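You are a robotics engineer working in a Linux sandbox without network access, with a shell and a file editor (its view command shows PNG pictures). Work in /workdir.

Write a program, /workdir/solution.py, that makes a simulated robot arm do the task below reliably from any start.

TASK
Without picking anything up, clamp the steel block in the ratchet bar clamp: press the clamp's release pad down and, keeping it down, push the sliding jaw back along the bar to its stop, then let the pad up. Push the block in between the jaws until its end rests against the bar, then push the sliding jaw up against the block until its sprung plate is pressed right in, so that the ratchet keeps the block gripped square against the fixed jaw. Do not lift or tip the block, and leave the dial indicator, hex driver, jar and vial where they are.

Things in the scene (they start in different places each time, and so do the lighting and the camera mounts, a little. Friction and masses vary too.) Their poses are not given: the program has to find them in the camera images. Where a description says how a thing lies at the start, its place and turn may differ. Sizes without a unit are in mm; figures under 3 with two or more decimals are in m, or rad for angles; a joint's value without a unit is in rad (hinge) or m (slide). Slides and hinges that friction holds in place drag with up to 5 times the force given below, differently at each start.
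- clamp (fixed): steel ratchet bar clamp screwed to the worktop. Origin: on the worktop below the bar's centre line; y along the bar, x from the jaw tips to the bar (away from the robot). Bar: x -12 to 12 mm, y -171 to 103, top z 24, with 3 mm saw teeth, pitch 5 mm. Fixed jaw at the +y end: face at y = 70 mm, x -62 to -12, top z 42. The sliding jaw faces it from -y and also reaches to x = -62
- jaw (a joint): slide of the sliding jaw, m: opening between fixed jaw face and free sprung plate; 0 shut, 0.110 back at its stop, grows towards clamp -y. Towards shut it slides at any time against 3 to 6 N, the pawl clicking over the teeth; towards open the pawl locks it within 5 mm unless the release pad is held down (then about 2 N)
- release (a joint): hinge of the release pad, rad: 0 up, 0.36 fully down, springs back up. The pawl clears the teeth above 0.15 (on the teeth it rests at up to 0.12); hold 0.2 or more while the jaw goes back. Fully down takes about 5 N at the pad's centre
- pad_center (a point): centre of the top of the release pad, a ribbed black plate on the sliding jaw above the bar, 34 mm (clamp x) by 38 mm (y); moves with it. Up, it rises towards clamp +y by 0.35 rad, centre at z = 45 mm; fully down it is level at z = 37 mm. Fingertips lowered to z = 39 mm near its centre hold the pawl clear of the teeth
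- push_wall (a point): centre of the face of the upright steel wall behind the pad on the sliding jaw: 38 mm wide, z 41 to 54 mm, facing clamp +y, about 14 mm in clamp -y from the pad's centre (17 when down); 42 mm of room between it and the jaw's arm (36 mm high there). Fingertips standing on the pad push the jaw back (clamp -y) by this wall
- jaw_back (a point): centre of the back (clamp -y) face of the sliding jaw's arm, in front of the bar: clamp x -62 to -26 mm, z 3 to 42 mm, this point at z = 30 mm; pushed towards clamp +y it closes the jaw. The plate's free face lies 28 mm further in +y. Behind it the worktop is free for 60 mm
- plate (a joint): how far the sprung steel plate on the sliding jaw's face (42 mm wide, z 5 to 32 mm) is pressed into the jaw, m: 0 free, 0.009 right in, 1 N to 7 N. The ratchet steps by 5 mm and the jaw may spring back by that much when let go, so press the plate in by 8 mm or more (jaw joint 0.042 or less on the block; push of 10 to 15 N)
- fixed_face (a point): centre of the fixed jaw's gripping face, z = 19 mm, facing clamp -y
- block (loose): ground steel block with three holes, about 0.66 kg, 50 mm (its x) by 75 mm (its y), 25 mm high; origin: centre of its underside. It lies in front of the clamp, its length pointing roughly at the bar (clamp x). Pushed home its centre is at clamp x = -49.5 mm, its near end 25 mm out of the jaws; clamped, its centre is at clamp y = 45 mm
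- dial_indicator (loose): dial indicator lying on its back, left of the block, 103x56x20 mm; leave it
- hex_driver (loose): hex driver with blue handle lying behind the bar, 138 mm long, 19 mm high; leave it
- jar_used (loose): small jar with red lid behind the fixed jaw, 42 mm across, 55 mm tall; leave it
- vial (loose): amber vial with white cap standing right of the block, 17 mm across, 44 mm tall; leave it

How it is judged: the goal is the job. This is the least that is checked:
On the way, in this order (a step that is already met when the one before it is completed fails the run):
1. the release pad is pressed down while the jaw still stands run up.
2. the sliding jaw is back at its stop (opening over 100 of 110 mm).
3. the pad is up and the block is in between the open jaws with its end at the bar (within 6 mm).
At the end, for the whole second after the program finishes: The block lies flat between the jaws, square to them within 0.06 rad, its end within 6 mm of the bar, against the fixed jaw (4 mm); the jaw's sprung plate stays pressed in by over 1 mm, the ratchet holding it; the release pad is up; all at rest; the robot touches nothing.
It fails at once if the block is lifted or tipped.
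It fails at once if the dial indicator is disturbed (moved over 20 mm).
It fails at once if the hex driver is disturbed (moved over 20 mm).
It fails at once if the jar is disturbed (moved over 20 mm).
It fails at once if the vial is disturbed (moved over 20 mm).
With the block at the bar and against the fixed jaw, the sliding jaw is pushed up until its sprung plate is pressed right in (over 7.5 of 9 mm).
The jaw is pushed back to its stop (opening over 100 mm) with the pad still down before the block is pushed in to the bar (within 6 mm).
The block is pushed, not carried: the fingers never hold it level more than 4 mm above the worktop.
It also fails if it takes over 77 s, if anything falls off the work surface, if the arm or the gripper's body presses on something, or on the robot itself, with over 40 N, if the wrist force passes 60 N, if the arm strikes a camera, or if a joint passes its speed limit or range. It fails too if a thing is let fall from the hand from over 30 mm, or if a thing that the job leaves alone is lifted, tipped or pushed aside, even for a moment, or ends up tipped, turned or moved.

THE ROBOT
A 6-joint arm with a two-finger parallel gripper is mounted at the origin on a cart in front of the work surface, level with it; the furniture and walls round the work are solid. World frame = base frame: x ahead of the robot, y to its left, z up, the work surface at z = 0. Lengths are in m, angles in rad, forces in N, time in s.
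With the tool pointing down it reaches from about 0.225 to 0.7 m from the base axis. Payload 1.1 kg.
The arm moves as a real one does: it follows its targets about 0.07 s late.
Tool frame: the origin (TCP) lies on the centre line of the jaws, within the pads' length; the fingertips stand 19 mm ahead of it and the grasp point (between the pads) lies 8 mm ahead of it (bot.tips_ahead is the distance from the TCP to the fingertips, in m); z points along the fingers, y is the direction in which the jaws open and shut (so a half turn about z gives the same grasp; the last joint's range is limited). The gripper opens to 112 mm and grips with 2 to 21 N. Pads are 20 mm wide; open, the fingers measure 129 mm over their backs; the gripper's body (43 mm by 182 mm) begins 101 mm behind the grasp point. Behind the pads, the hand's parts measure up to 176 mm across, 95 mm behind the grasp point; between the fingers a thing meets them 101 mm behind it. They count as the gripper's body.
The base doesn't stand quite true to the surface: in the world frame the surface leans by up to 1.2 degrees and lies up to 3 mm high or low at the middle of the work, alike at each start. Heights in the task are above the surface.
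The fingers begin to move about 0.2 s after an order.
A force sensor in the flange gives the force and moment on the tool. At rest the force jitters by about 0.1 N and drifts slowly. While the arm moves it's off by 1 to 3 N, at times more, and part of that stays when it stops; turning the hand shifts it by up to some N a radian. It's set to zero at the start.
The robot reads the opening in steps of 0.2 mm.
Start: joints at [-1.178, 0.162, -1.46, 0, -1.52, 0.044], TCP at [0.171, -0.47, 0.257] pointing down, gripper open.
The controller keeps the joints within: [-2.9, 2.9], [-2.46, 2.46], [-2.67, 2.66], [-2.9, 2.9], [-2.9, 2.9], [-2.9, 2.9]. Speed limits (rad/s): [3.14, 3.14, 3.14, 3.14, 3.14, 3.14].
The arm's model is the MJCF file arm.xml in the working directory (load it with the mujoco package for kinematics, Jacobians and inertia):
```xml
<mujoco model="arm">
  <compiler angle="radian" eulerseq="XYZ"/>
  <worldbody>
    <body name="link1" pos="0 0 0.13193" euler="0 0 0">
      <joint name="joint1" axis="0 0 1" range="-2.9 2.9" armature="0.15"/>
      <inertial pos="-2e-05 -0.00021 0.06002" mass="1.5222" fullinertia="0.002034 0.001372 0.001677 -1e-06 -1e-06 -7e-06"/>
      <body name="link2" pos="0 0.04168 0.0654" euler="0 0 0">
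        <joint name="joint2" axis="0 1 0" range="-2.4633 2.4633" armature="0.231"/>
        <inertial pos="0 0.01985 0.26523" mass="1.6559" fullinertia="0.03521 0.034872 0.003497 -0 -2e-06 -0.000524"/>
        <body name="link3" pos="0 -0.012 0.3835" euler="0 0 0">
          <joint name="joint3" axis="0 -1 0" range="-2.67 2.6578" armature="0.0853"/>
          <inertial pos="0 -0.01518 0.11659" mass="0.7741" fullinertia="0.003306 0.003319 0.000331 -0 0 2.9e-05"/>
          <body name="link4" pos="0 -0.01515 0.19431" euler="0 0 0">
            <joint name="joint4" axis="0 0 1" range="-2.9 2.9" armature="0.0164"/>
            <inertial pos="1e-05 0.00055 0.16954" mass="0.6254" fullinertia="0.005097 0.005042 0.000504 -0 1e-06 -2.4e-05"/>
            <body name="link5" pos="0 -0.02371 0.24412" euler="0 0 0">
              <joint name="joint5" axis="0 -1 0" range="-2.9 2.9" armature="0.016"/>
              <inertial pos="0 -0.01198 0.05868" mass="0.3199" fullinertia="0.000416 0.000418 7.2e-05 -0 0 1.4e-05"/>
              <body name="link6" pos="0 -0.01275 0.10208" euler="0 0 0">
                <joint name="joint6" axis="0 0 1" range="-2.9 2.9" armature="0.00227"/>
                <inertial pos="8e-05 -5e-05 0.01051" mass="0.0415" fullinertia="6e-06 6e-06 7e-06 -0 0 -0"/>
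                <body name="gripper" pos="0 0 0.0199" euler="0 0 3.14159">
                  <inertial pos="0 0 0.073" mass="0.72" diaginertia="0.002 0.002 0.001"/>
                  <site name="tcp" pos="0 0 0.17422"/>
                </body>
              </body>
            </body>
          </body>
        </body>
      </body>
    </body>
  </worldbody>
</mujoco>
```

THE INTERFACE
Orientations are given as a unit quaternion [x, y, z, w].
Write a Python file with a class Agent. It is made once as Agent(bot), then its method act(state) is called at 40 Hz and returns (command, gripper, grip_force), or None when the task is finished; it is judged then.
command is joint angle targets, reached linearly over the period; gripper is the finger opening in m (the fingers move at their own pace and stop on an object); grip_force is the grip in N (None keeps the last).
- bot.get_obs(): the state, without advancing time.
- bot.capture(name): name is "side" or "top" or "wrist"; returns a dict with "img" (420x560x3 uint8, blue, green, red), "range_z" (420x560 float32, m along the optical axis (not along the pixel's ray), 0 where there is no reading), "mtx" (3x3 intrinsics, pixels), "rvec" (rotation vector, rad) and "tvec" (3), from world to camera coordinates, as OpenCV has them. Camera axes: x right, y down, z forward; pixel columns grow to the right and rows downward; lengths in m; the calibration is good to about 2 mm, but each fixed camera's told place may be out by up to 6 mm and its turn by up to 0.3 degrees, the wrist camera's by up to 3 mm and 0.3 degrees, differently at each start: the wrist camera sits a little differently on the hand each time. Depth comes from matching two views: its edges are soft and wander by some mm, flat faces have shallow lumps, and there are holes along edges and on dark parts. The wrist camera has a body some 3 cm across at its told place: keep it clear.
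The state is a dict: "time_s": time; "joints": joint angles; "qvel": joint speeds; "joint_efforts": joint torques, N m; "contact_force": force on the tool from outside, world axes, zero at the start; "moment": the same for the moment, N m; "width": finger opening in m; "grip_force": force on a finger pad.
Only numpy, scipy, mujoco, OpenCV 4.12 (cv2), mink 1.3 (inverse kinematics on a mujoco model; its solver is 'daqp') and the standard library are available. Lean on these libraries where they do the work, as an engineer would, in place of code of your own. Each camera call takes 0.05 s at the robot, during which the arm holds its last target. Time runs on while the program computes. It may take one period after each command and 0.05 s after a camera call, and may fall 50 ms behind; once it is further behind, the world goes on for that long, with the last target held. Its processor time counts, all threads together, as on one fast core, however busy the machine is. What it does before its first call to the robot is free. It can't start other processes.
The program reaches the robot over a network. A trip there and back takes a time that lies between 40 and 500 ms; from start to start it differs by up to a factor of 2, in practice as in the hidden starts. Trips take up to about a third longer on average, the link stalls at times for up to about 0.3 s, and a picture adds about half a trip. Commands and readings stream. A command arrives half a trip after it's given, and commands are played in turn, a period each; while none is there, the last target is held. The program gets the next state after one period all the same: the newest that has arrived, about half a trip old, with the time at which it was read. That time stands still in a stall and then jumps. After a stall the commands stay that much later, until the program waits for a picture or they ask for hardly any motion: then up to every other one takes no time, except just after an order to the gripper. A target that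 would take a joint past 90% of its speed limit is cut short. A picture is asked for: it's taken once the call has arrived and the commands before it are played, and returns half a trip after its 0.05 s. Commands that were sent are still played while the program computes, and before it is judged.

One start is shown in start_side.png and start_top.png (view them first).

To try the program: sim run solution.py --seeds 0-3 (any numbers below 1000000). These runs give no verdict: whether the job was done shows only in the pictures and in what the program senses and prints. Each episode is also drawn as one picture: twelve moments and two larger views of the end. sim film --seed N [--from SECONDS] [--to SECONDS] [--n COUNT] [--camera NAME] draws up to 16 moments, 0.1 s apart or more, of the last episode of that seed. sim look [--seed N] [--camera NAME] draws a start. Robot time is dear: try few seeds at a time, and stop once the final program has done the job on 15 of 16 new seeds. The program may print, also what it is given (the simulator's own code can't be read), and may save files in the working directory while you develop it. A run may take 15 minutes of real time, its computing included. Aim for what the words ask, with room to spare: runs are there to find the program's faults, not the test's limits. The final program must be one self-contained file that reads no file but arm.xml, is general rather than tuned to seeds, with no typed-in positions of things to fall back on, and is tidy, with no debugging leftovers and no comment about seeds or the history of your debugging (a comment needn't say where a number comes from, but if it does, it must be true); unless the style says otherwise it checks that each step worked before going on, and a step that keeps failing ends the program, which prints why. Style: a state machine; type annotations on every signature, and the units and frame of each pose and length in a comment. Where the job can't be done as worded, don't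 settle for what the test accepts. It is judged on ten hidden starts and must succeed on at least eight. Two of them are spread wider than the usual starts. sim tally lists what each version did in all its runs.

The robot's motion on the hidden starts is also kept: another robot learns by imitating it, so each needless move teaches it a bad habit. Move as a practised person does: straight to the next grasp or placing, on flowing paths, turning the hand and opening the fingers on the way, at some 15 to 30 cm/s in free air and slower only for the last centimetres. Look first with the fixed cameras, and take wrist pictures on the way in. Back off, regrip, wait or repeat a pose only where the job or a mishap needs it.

View /workdir/start_side.png

View /workdir/start_top.png

```bash
cd /workdir; ls -la; cat arm.xml; sim --help; sim run --help; sim look --help; sim film --help; nproc; python -V
```

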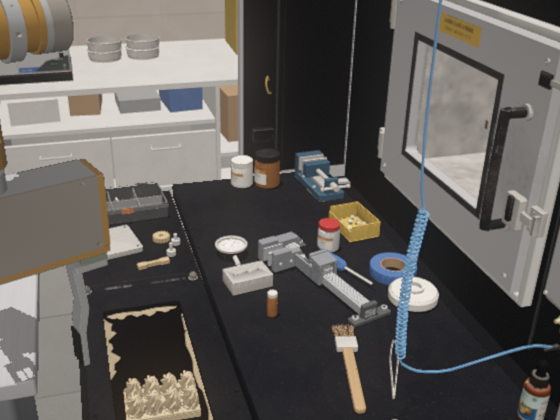

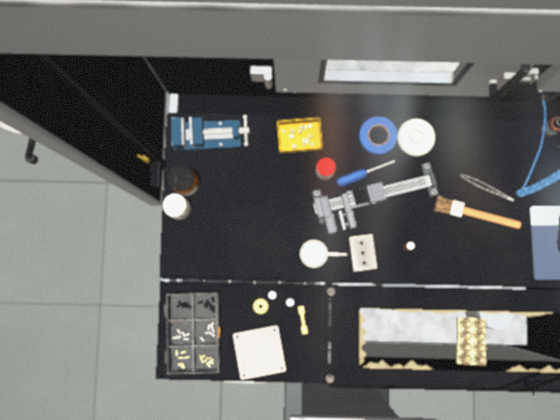

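```text
total 696
drwxr-xr-x  3 agent agent   4096 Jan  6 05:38 .
drwxr-xr-x 23 root  root    4096 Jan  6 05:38 ..
-rw-r--r--  1 agent agent   2055 Jan  1  1970 arm.xml
drwxr-xr-x  2 agent agent   4096 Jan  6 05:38 pics
-rw-r--r--  1 agent agent 290225 Jan  1  1970 start_side.png
-rw-r--r--  1 agent agent 402509 Jan  1  1970 start_top.png
<mujoco model="arm">
  <compiler angle="radian" eulerseq="XYZ"/>
  <worldbody>
    <body name="link1" pos="0 0 0.13193" euler="0 0 0">
      <joint name="joint1" axis="0 0 1" range="-2.9 2.9" armature="0.15"/>
      <inertial pos="-2e-05 -0.00021 0.06002" mass="1.5222" fullinertia="0.002034 0.001372 0.001677 -1e-06 -1e-06 -7e-06"/>
      <body name="link2" pos="0 0.04168 0.0654" euler="0 0 0">
        <joint name="joint2" axis="0 1 0" range="-2.4633 2.4633" armature="0.231"/>
        <inertial pos="0 0.01985 0.26523" mass="1.6559" fullinertia="0.03521 0.034872 0.003497 -0 -2e-06 -0.000524"/>
        <body name="link3" pos="0 -0.012 0.3835" euler="0 0 0">
          <joint name="joint3" axis="0 -1 0" range="-2.67 2.6578" armature="0.0853"/>
          <inertial pos="0 -0.01518 0.11659" mass="0.7741" fullinertia="0.003306 0.003319 0.000331 -0 0 2.9e-05"/>
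          <body name="link4" pos="0 -0.01515 0.19431" euler="0 0 0">
            <joint name="joint4" axis="0 0 1" range="-2.9 2.9" armature="0.0164"/>
            <inertial pos="1e-05 0.00055 0.16954" mass="0.6254" fullinertia="0.005097 0.005042 0.000504 -0 1e-06 -2.4e-05"/>
            <body name="link5" pos="0 -0.02371 0.24412" euler="0 0 0">
              <joint name="joint5" axis="0 -1 0" range="-2.9 2.9" armature="0.016"/>
              <inertial pos="0 -0.01198 0.05868" mass="0.3199" fullinertia="0.000416 0.000418 7.2e-05 -0 0 1.4e-05"/>
              <body name="link6" pos="0 -0.01275 0.10208" euler="0 0 0">
                <joint name="joint6" axis="0 0 1" range="-2.9 2.9" armature="0.00227"/>
                <inertial pos="8e-05 -5e-05 0.01051" mass="0.0415" fullinertia="6e-06 6e-06 7e-06 -0 0 -0"/>
                <body name="gripper" pos="0 0 0.0199" euler="0 0 3.14159">
                  <inertial pos="0 0 0.073" mass="0.72" diaginertia="0.002 0.002 0.001"/>
                  <site name="tcp" pos="0 0 0.17422"/>
                </body>
              </body>
            </body>
          </body>
        </body>
      </body>
    </body>
  </worldbody>
</mujoco>usage: sim [-h] {run,look,film,tally} ...

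positional arguments:
  {run,look,film,tally}

options:
  -h, --help            show this help message and exit
usage: sim run [-h] [--seeds SEEDS] [--film] program

positional arguments:
  program

options:
  -h, --help     show this help message and exit
  --seeds SEEDS
  --film
usage: sim look [-h] [--seed SEED] [--camera CAMERA]

options:
  -h, --help       show this help message and exit
  --seed SEED
  --camera CAMERA
usage: sim film [-h] [--seed SEED] [--from START] [--to STOP] [--n N]
                [--camera CAMERA]

options:
  -h, --help       show this help message and exit
  --seed SEED
  --from START
  --to STOP
  --n N
  --camera CAMERA
4
Python 3.13.15
```

```bash
cd /workdir; mkdir -p data; cat > cap.py <<'E'
import pickle, time, os, numpy as np
class Agent:
    def __init__(s, bot):
        s.bot=bot
    def act(s, st):
        d={}
        for n in ("top","side","wrist"):
            d[n]=s.bot.capture(n); print(n, s.bot.get_obs()["time_s"])
        d["st"]=st
        k=len(os.listdir("/workdir/data"))
        pickle.dump(d,open(f"/workdir/data/s_{time.time_ns()}.pkl","wb"))
        print(st, [a for a in dir(s.bot) if not a.startswith('_')], s.bot.tips_ahead)
        return None
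E
sim run cap.py --seeds 0-5; ls -la data pics
```

```text
seed 0: ran (1.97 s)
  peaks (forces smoothed over 0.04 s; joint_speed as a share of its limit): {'wrist_N': 0.01, 'joint_speed': 0.0}
  printed:
    top 0.175
    side 0.3917
    wrist 0.6167
    {'time_s': 0.0, 'joints': array([-1.18003991,  0.16150332, -1.46650432,  0.00289497, -1.52333082,
            0.0436766 ]), 'qvel': array([ 5.86791569e-04, -4.62415115e-04, -1.29504326e-03, -5.11173806e-05,
           -1.84410335e-04,  1.11625165e-04]), 'joint_efforts': array([ 2.42556130e-02, -1.18165169e+01,  7.71379760e+00, -4.37252531e-01,
            3.00060822e-03,  2.02761144e-03]), 'contact_force': array([0., 0., 0.]), 'moment': array([-7.64330255e-05, -1.07543709e-03,  6.50543079e-04]), 'grip_force': 0.0, 'width': 0.11169000000000001} ['IKError', 'capture', 'get_obs', 'tips_ahead'] 0.019
seed 1: ran (2.38 s)
  peaks (forces smoothed over 0.04 s; joint_speed as a share of its limit): {'wrist_N': 0.01, 'joint_speed': 0.0}
  printed:
    top 0.2417
    side 0.6083
    wrist 0.975
    {'time_s': 0.0, 'joints': array([-1.18003812,  0.16150496, -1.46650683,  0.00289318, -1.52333032,
            0.04368135]), 'qvel': array([ 0.00012077, -0.0001339 , -0.00119565,  0.00020131,  0.00111239,
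            0.00069964]), 'joint_efforts': array([ 2.53660287e-02, -1.18232316e+01,  7.71633196e+00, -4.36492086e-01,
            8.65903939e-03,  4.74782616e-03]), 'contact_force': array([0., 0., 0.]), 'moment': array([0.01246493, 0.00830947, 0.00469692]), 'grip_force': 0.0, 'width': 0.11169000000000001} ['IKError', 'capture', 'get_obs', 'tips_ahead'] 0.019
seed 2: ran (1.97 s)
  peaks (forces smoothed over 0.04 s; joint_speed as a share of its limit): {'wrist_N': 0.01, 'joint_speed': 0.0}
  printed:
    top 0.1583
    side 0.3833
    wrist 0.6083
    {'time_s': 0.0, 'joints': array([-1.1800357 ,  0.16150502, -1.46650567,  0.0028948 , -1.52333227,
            0.04368279]), 'qvel': array([ 3.67272371e-05, -5.54655796e-04, -1.91621049e-04,  4.72506879e-04,
            7.85851751e-04, -3.83904933e-04]), 'joint_efforts': array([ 2.42740082e-02, -1.18277453e+01,  7.71359749e+00, -4.37354611e-01,
            3.46524133e-03, -3.70914841e-03]), 'contact_force': array([0., 0., 0.]), 'moment': array([-0.00019135,  0.00181088,  0.00136557]), 'grip_force': 0.0, 'width': 0.11169000000000001} ['IKError', 'capture', 'get_obs', 'tips_ahead'] 0.019
seed 3: ran (2.17 s)
  peaks (forces smoothed over 0.04 s; joint_speed as a share of its limit): {'wrist_N': 0.01, 'joint_speed': 0.0}
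  printed:
    top 0.2
    side 0.4917
    wrist 0.775
    {'time_s': 0.0, 'joints': array([-1.18003744,  0.1615047 , -1.46650746,  0.0028946 , -1.5233279 ,
            0.0436804 ]), 'qvel': array([-7.42556325e-05,  8.40165371e-05, -5.46420395e-04,  6.06655775e-04,
            2.44377377e-04, -2.25647000e-04]), 'joint_efforts': array([ 1.99882555e-02, -1.18353287e+01,  7.71244390e+00, -4.31609828e-01,
            5.88158682e-03, -7.54943225e-04]), 'contact_force': array([0., 0., 0.]), 'moment': array([-0.00981295,  0.00153698,  0.00748066]), 'grip_force': 0.0, 'width': 0.11169000000000001} ['IKError', 'capture', 'get_obs', 'tips_ahead'] 0.019
seed 4: ran (2.19 s)
  peaks (forces smoothed over 0.04 s; joint_speed as a share of its limit): {'wrist_N': 0.01, 'joint_speed': 0.0}
  printed:
    top 0.2167
    side 0.4917
    wrist 0.8083
    {'time_s': 0.0, 'joints': array([-1.1800377 ,  0.16150504, -1.46650618,  0.00289604, -1.52332994,
            0.04368028]), 'qvel': array([ 1.76143139e-04, -9.31151799e-05, -8.11856191e-04, -7.14541347e-05,
            6.64654057e-05,  2.71930060e-04]), 'joint_efforts': array([ 2.33809982e-02, -1.18317183e+01,  7.71242096e+00, -4.35323985e-01,
           -1.11415511e-03, -2.82271803e-03]), 'contact_force': array([0., 0., 0.]), 'moment': array([ 0.00174074, -0.00325576,  0.01523537]), 'grip_force': 0.0, 'width': 0.11169000000000001} ['IKError', 'capture', 'get_obs', 'tips_ahead'] 0.019
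seed 5: ran (2.36 s)
  peaks (forces smoothed over 0.04 s; joint_speed as a share of its limit): {'wrist_N': 0.01, 'joint_speed': 0.0}
  printed:
    top 0.25
    side 0.5917
    wrist 0.95
    {'time_s': 0.0, 'joints': array([-1.18003731,  0.16150313, -1.46650664,  0.00289186, -1.5233296 ,
            0.04367803]), 'qvel': array([ 0.00043292,  0.00045853, -0.00094872, -0.00037213,  0.00058521,
            0.00010103]), 'joint_efforts': array([ 2.38874970e-02, -1.18411033e+01,  7.70729212e+00, -4.32963867e-01,
           -2.48849175e-03,  2.36332484e-03]), 'contact_force': array([0., 0., 0.]), 'moment': array([-0.01466238, -0.00515692, -0.00125091]), 'grip_force': 0.0, 'width': 0.11169000000000001} ['IKError', 'capture', 'get_obs', 'tips_ahead'] 0.019
6 run
data:
total 28976
drwxr-xr-x 2 agent agent    4096 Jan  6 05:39 .
drwxr-xr-x 4 agent agent    4096 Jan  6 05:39 ..
-rw-r--r-- 1 agent agent 4940864 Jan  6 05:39 s_1799213959978454402.pkl
-rw-r--r-- 1 agent agent 4940864 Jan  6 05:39 s_1799213959981916311.pkl
-rw-r--r-- 1 agent agent 4940864 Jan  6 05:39 s_1799213960091299485.pkl
-rw-r--r-- 1 agent agent 4940864 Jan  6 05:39 s_1799213960183158059.pkl
-rw-r--r-- 1 agent agent 4940864 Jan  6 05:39 s_1799213964684578631.pkl
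-rw-r--r-- 1 agent agent 4940864 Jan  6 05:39 s_1799213964763613236.pkl

pics:
total 8
drwxr-xr-x 2 agent agent 4096 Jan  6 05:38 .
drwxr-xr-x 4 agent agent 4096 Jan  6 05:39 ..
```

```bash
cd /workdir; cat > v1.py <<'E'
import pickle,glob,numpy as np,cv2
np.set_printoptions(precision=4,suppress=True)
fs=sorted(glob.glob('data/s_*.pkl'))
def cloud(c):
    R=cv2.Rodrigues(np.array(c['rvec'],float))[0];t=np.array(c['tvec']).ravel();K=c['mtx']
    v,u=np.mgrid[:420,:560];z=c['range_z']
    P=np.stack([(u-K[0,2])/K[0,0]*z,(v-K[1,2])/K[1,1]*z,z],-1)
    return (P-t)@R
rows=[]
for f in fs:
    d=pickle.load(open(f,'rb'))
    for n in('top','side','wrist'):
        c=d[n];R=cv2.Rodrigues(np.array(c['rvec'],float))[0]
        print(n,-R.T@c['tvec'],R[2],R[0],c['mtx'][0,0],c['mtx'][:2,2])
    c=d['top'];W=cloud(c)
    h=cv2.applyColorMap(np.clip((W[...,2]+.01)/.07*255,0,255).astype(np.uint8),cv2.COLORMAP_TURBO);h[c['range_z']==0]=0
    rows.append(np.vstack([cv2.resize(x[120:300,270:490],None,fx=3,fy=3,interpolation=cv2.INTER_CUBIC) for x in(c['img'],h)]))
cv2.imwrite('a.png',np.hstack(rows[:3]));cv2.imwrite('b.png',np.hstack(rows[3:]))
cv2.imwrite('c.png',d['wrist']['img'])
E
python v1.py
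```

View /workdir/a.png

View /workdir/b.png

View /workdir/c.png

```text
top [0.4691 0.1559 1.3664] [ 0.1063  0.0076 -0.9943] [ 0.0026 -1.     -0.0074] 626.3329188335073 [289.9763 210.9113]
side [ 0.2589 -0.9802  0.6511] [ 0.2537  0.8556 -0.4512] [ 0.9538 -0.299  -0.0306] 687.46408122669 [268.1326 212.1949]
wrist [ 0.2069 -0.5328  0.4076] [-0.086   0.2442 -0.9659] [-0.9407 -0.3394 -0.002 ] 303.88411985929434 [277.1307 207.2144]
top [0.4553 0.1374 1.3907] [ 0.1029  0.012  -0.9946] [-0.0294 -0.9995 -0.0151] 626.3329188335073 [289.9763 210.9113]
side [ 0.2817 -0.9804  0.6692] [ 0.2457  0.8604 -0.4465] [ 0.9577 -0.2865 -0.0252] 687.46408122669 [268.1326 212.1949]
wrist [ 0.2069 -0.5328  0.4076] [-0.0861  0.2442 -0.9659] [-0.9407 -0.3394 -0.002 ] 303.88411985929434 [277.1307 207.2144]
top [0.4706 0.1371 1.3855] [ 0.0893  0.0118 -0.9959] [-0.0125 -0.9998 -0.013 ] 626.3329188335073 [289.9763 210.9113]
side [ 0.2586 -0.9828  0.6661] [ 0.2574  0.8484 -0.4625] [ 0.9593 -0.2817  0.0172] 687.46408122669 [268.1326 212.1949]
wrist [ 0.2069 -0.5328  0.4076] [-0.0861  0.2442 -0.9659] [-0.9407 -0.3394 -0.002 ] 303.88411985929434 [277.1307 207.2144]
top [0.4689 0.1452 1.3618] [ 0.0818  0.0026 -0.9966] [-0.0192 -0.9998 -0.0042] 626.3329188335073 [289.9763 210.9113]
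side [ 0.2766 -0.9754  0.6742] [ 0.2404  0.8431 -0.4811] [ 0.9586 -0.2843 -0.0191] 687.46408122669 [268.1326 212.1949]
wrist [ 0.2069 -0.5328  0.4076] [-0.086   0.2442 -0.9659] [-0.9407 -0.3394 -0.002 ] 303.88411985929434 [277.1307 207.2144]
top [0.4457 0.1434 1.3886] [ 0.114   0.0051 -0.9935] [-0.0198 -0.9998 -0.0074] 626.3329188335073 [289.9763 210.9113]
side [ 0.2875 -0.9854  0.6599] [ 0.2257  0.8637 -0.4507] [ 0.9635 -0.2662 -0.0277] 687.46408122669 [268.1326 212.1949]
wrist [ 0.2069 -0.5328  0.4076] [-0.0861  0.2442 -0.9659] [-0.9407 -0.3394 -0.002 ] 303.88411985929434 [277.1307 207.2144]
top [0.471  0.1435 1.3584] [ 0.1082  0.0004 -0.9941] [-0.0328 -0.9995 -0.004 ] 626.3329188335073 [289.9763 210.9113]
side [ 0.2656 -0.9741  0.6749] [ 0.2602  0.848  -0.4616] [ 0.9574 -0.2886  0.0096] 687.46408122669 [268.1326 212.1949]
wrist [ 0.2069 -0.5328  0.4076] [-0.086   0.2442 -0.9659] [-0.9407 -0.3394 -0.002 ] 303.88411985929434 [277.1307 207.2144]
```

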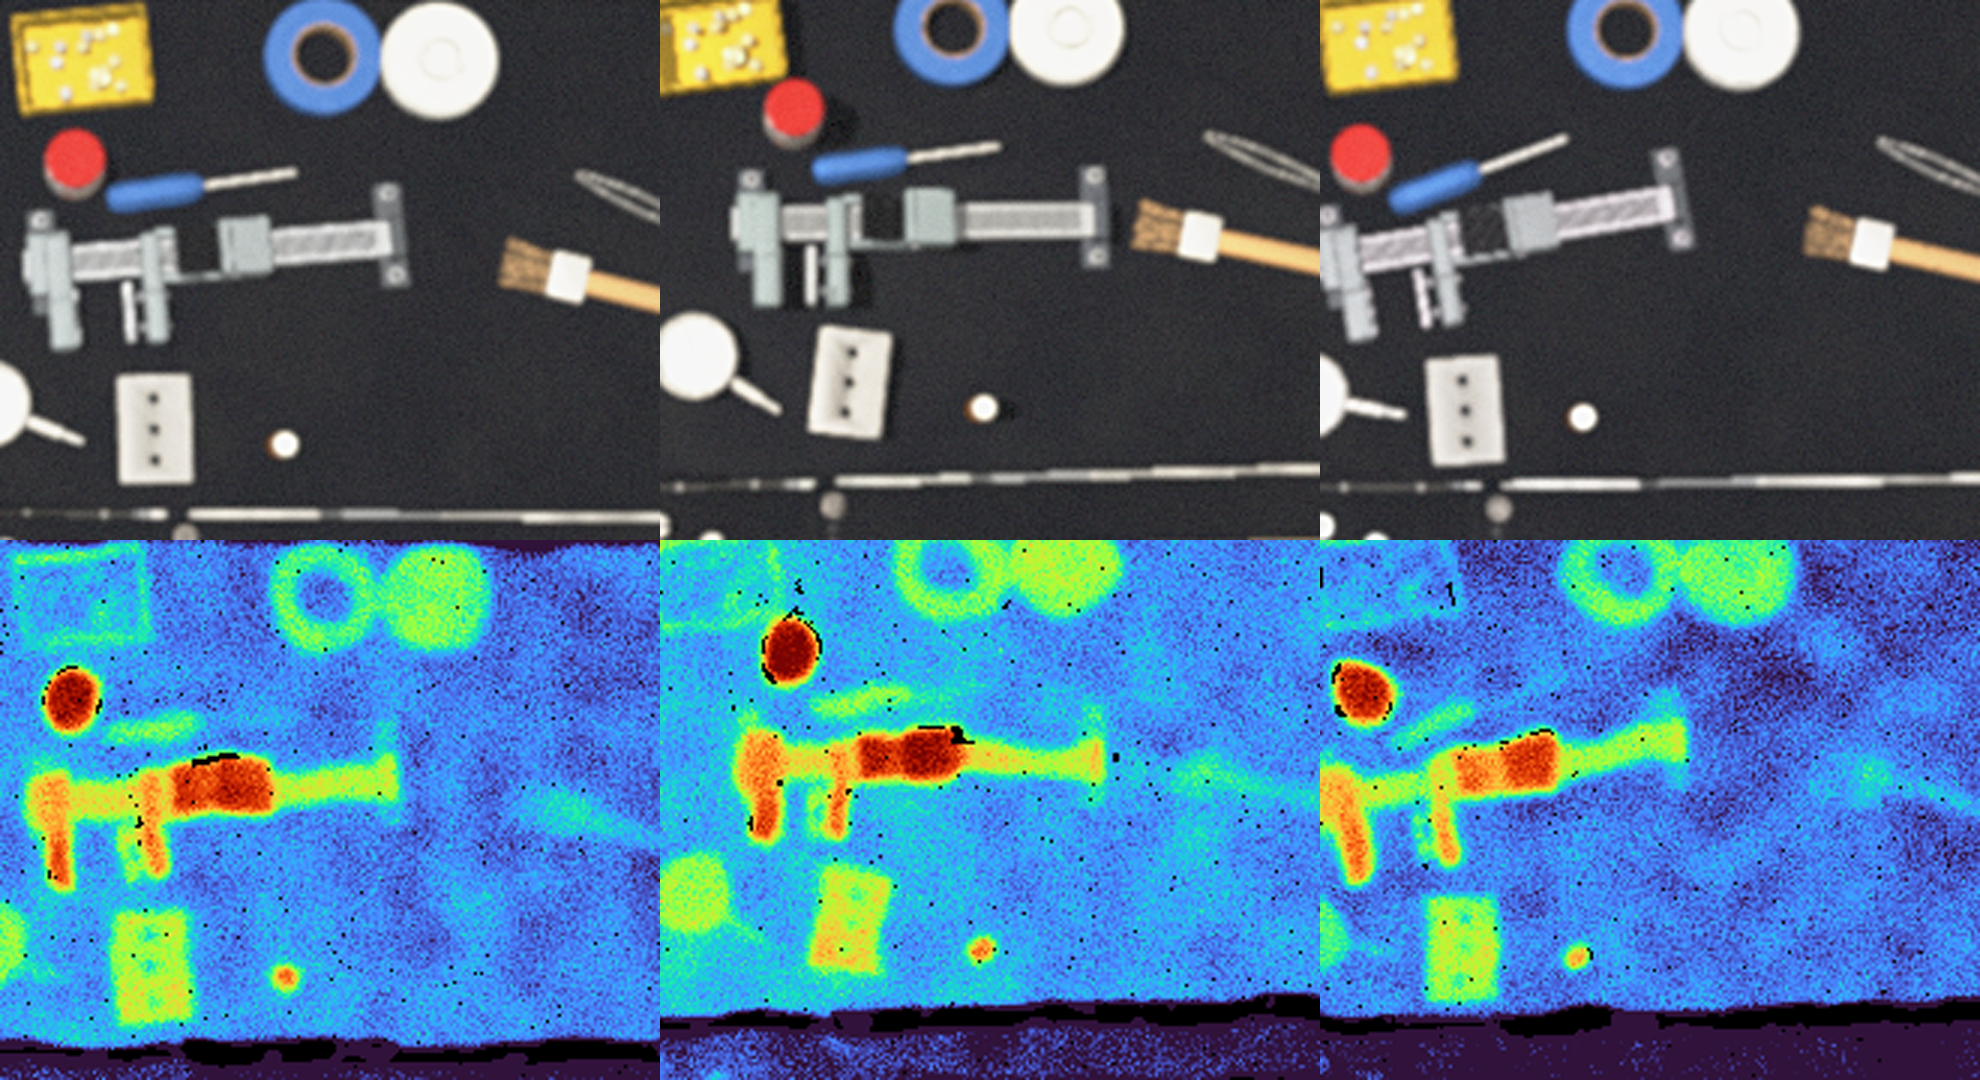

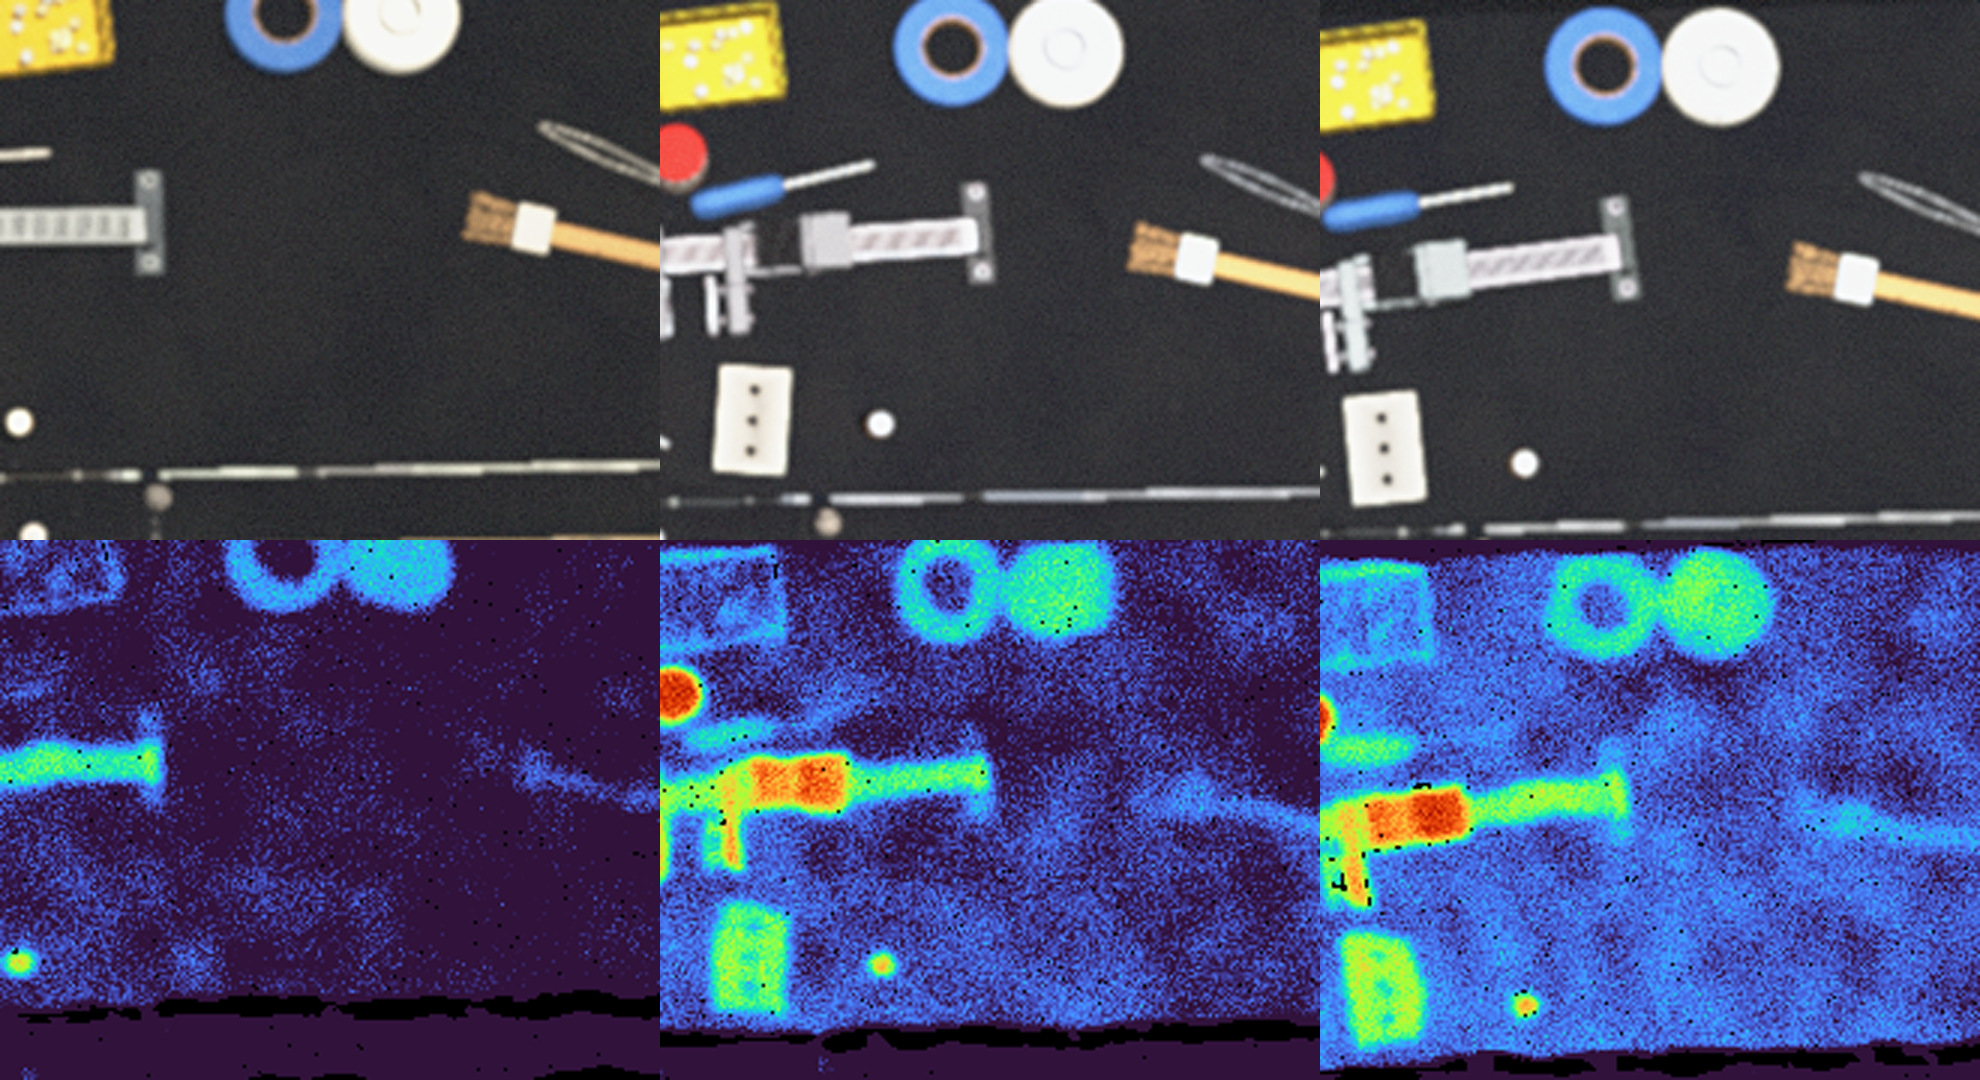

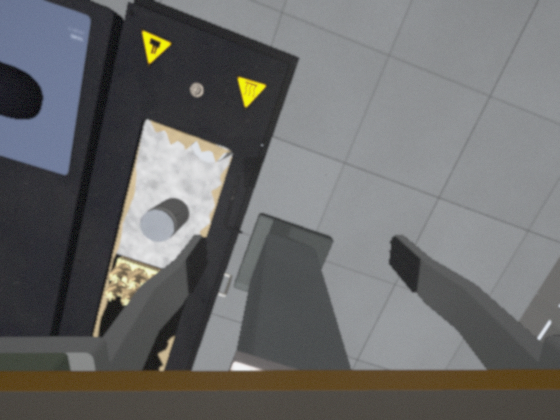

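```bash
cd /workdir; cat > v2.py <<'E'
import pickle,glob,numpy as np,cv2,mujoco
from v1 import cloud,fs
d=pickle.load(open(fs[0],'rb'))
P=np.vstack([cloud(d[n])[d[n]['range_z']>0] for n in('top','side')]);C=np.vstack([d[n]['img'][d[n]['range_z']>0] for n in('top','side')])
def draw(a,b,ar,br,key,col):
    s=700;im=np.zeros((int((br[1]-br[0])*s),int((ar[1]-ar[0])*s),3),np.uint8)
    o=np.argsort(key);u=((ar[1]-a)*s).astype(int)[o];v=((br[1]-b)*s).astype(int)[o];m=(u>=0)&(v>=0)&(u<im.shape[1])&(v<im.shape[0])
    im[v[m],u[m]]=col[o][m]
    for g in np.arange(-1,1.3,.1):
        cv2.line(im,(int((ar[1]-g)*s),0),(int((ar[1]-g)*s),20),(255,255,255));cv2.putText(im,f'{g:.1f}',(int((ar[1]-g)*s),30),0,.4,(255,255,255))
        cv2.line(im,(0,int((br[1]-g)*s)),(20,int((br[1]-g)*s)),(255,255,255));cv2.putText(im,f'{g:.1f}',(22,int((br[1]-g)*s)),0,.4,(255,255,255))
    return im
m=P[:,2]>-.1;P=P[m];C=C[m]
hc=cv2.applyColorMap(np.clip((P[:,2]+.05)/.7*255,0,255).astype(np.uint8)[:,None],cv2.COLORMAP_TURBO)[:,0]
cv2.imwrite('a.png',np.hstack([draw(P[:,1],P[:,0],(-.7,.7),(-.1,1.1),P[:,2],hc),draw(P[:,1],P[:,0],(-.7,.7),(-.1,1.1),P[:,2],C)]))
M=mujoco.MjModel.from_xml_path('arm.xml');D=mujoco.MjData(M);D.qpos[:]=d['st']['joints'];mujoco.mj_forward(M,D)
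Rt=D.site_xmat[0].reshape(3,3);pt=D.site_xpos[0];print(pt,Rt)
c=d['wrist'];R=cv2.Rodrigues(np.array(c['rvec'],float))[0]
print(Rt.T@(-R.T@c['tvec']-pt),Rt.T@R.T)
E
python v2.py | tail -7; sim look --seed 3
```

View /workdir/a.png

```text
wrist [ 0.2069 -0.5328  0.4076] [-0.086   0.2442 -0.9659] [-0.9407 -0.3394 -0.002 ] 303.88411985929434 [277.1307 207.2144]
[ 0.1696 -0.4671  0.2545] [[ 0.34   -0.9404 -0.001 ]
 [-0.9404 -0.34    0.0101]
 [-0.0099 -0.0025 -0.9999]]
[ 0.073  -0.0131 -0.1538] [[-0.0007 -0.9684 -0.2494]
 [ 1.     -0.0008  0.0003]
 [-0.0004 -0.2494  0.9684]]
picture: /workdir/pics/look_1.png
```

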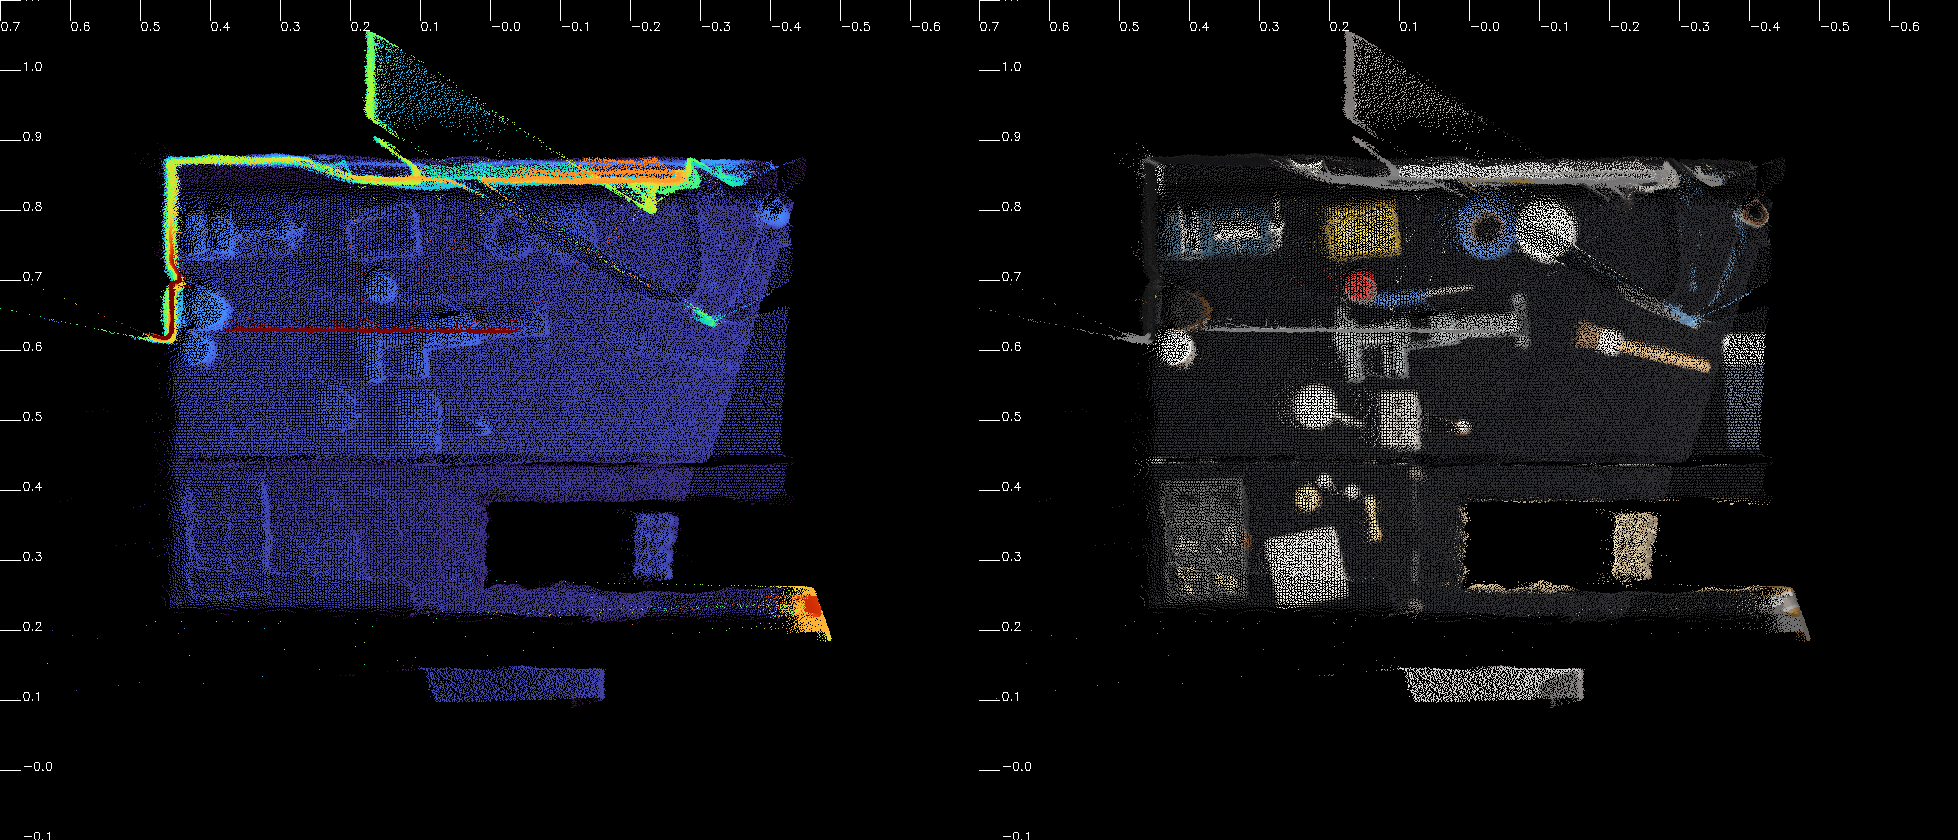

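```bash
cd /workdir; cat > v3.py <<'E'
from v1 import *
for f in fs:
    d=pickle.load(open(f,'rb'))
    W=cloud(d['top']);m=(d['top']['range_z']>0)&(W[...,2]>.6)&(abs(W[...,1]-.15)<.2)
    print('over',np.percentile(W[m][:,2],[1,10,50,90]),np.percentile(W[m][:,0],[1,10,50,90]))
E
python v3.py | grep over
cat > cap2.py <<'E'
import pickle, time, numpy as np, mujoco
from scipy.spatial.transform import Rotation as Rot
M=mujoco.MjModel.from_xml_path('arm.xml');D=mujoco.MjData(M)
def ik(p,R,q):
    q=q.copy();J=np.zeros((6,6))
    for i in range(100):
        D.qpos[:]=q;mujoco.mj_kinematics(M,D);mujoco.mj_comPos(M,D)
        e=np.r_[p-D.site_xpos[0],Rot.from_matrix(R@D.site_xmat[0].reshape(3,3).T).as_rotvec()]
        mujoco.mj_jacSite(M,D,J[:3],J[3:],0)
        q+=np.clip(np.linalg.solve(J.T@J+1e-5*np.eye(6),J.T@e),-.2,.2)
    return q
def down(y): return np.array([[np.cos(y),np.sin(y),0],[np.sin(y),-np.cos(y),0],[0,0,-1]])
class Agent:
    def __init__(s, bot):
        s.bot=bot;s.g=s.run()
    def run(s):
        q=s.bot.get_obs()['joints'];d={'top':s.bot.capture('top'),'side':s.bot.capture('side'),'w':[]}
        for p,y,w,T in[((.58,.08,.20),0,0,3),((.60,.08,.13),0,0,1),((.61,.08,.09),0,0,1),((.58,.08,.12),np.pi/2,0,1.5),((.58,.08,.12),-np.pi/2,.04,2.5)]:
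            q1=ik(np.array(p),down(y),q if abs(q[0])<1 else np.array([0,.7,-1,0,-1.3,0]))
            n=int(T*40)
            for i in range(n+20):
                u=min(1,(i+1)/n);u=u*u*(3-2*u)
                yield q+(q1-q)*u,w,10
            q=q1
            c=s.bot.capture('wrist');c['st']=s.bot.get_obs();c['q']=q;d['w'].append(c);c['side']=s.bot.capture('side')
            print(q.round(3),(c['st']['joints']-q).round(4),c['st']['contact_force'].round(2),c['st']['width'])
        pickle.dump(d,open(f"/workdir/data/w_{time.time_ns()}.pkl","wb"))
    def act(s, st):
        return next(s.g,None)
E
sim run cap2.py --seeds 0 --film; ls pics
```

View /workdir/pics/look_1.png

```text
over [0.8939 0.9251 0.9744 1.0137] [0.6251 0.6262 0.6276 0.629 ]
over [0.8924 0.9259 0.9721 1.0073] [0.6243 0.625  0.6261 0.6274]
over [0.8933 0.9268 0.982  1.0245] [0.6231 0.624  0.6252 0.6264]
over [0.8751 0.9157 0.9625 0.9984] [0.6195 0.6202 0.6212 0.6225]
over [0.8769 0.9169 0.9647 1.0017] [0.6215 0.6224 0.6235 0.625 ]
over [0.8894 0.9217 0.9807 1.026 ] [0.6179 0.619  0.6203 0.6215]
seed 0: ran (15.51 s)
  peaks (forces smoothed over 0.04 s; joint_speed as a share of its limit): {'wrist_N': 0.64, 'joint_speed': 0.6}
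  printed:
    [ 0.175  0.402 -1.293  0.    -1.447  0.175] [ 0.0001 -0.0001 -0.     -0.0002 -0.0014  0.0001] [-6.93 -2.81 -0.2 ] 0.000438
    [ 0.169  0.49  -1.334 -0.    -1.318  0.169] [-0.      0.0002 -0.0001 -0.0001  0.0001  0.    ] [-6.52 -2.77 -0.57] 0.000438
    [ 0.166  0.546 -1.348  0.    -1.248  0.166] [-0.      0.0001 -0.0001  0.0001  0.     -0.    ] [-6.21 -2.68 -0.39] 0.000438
    [ 0.175  0.446 -1.419  0.    -1.277 -1.396] [-0.      0.0002  0.      0.0001  0.0001 -0.0009] [ -4.19 -11.54  -0.14] 0.000438
    [ 0.175  0.446 -1.419  0.    -1.277  1.745] [ 0.0001 -0.     -0.      0.0001  0.      0.0007] [ 1.47 -1.07 -0.03] 0.040077
seed 0 drawn, picture: /workdir/pics/film_7_0.png
1 run
film_7_0.png
look_1.png
```

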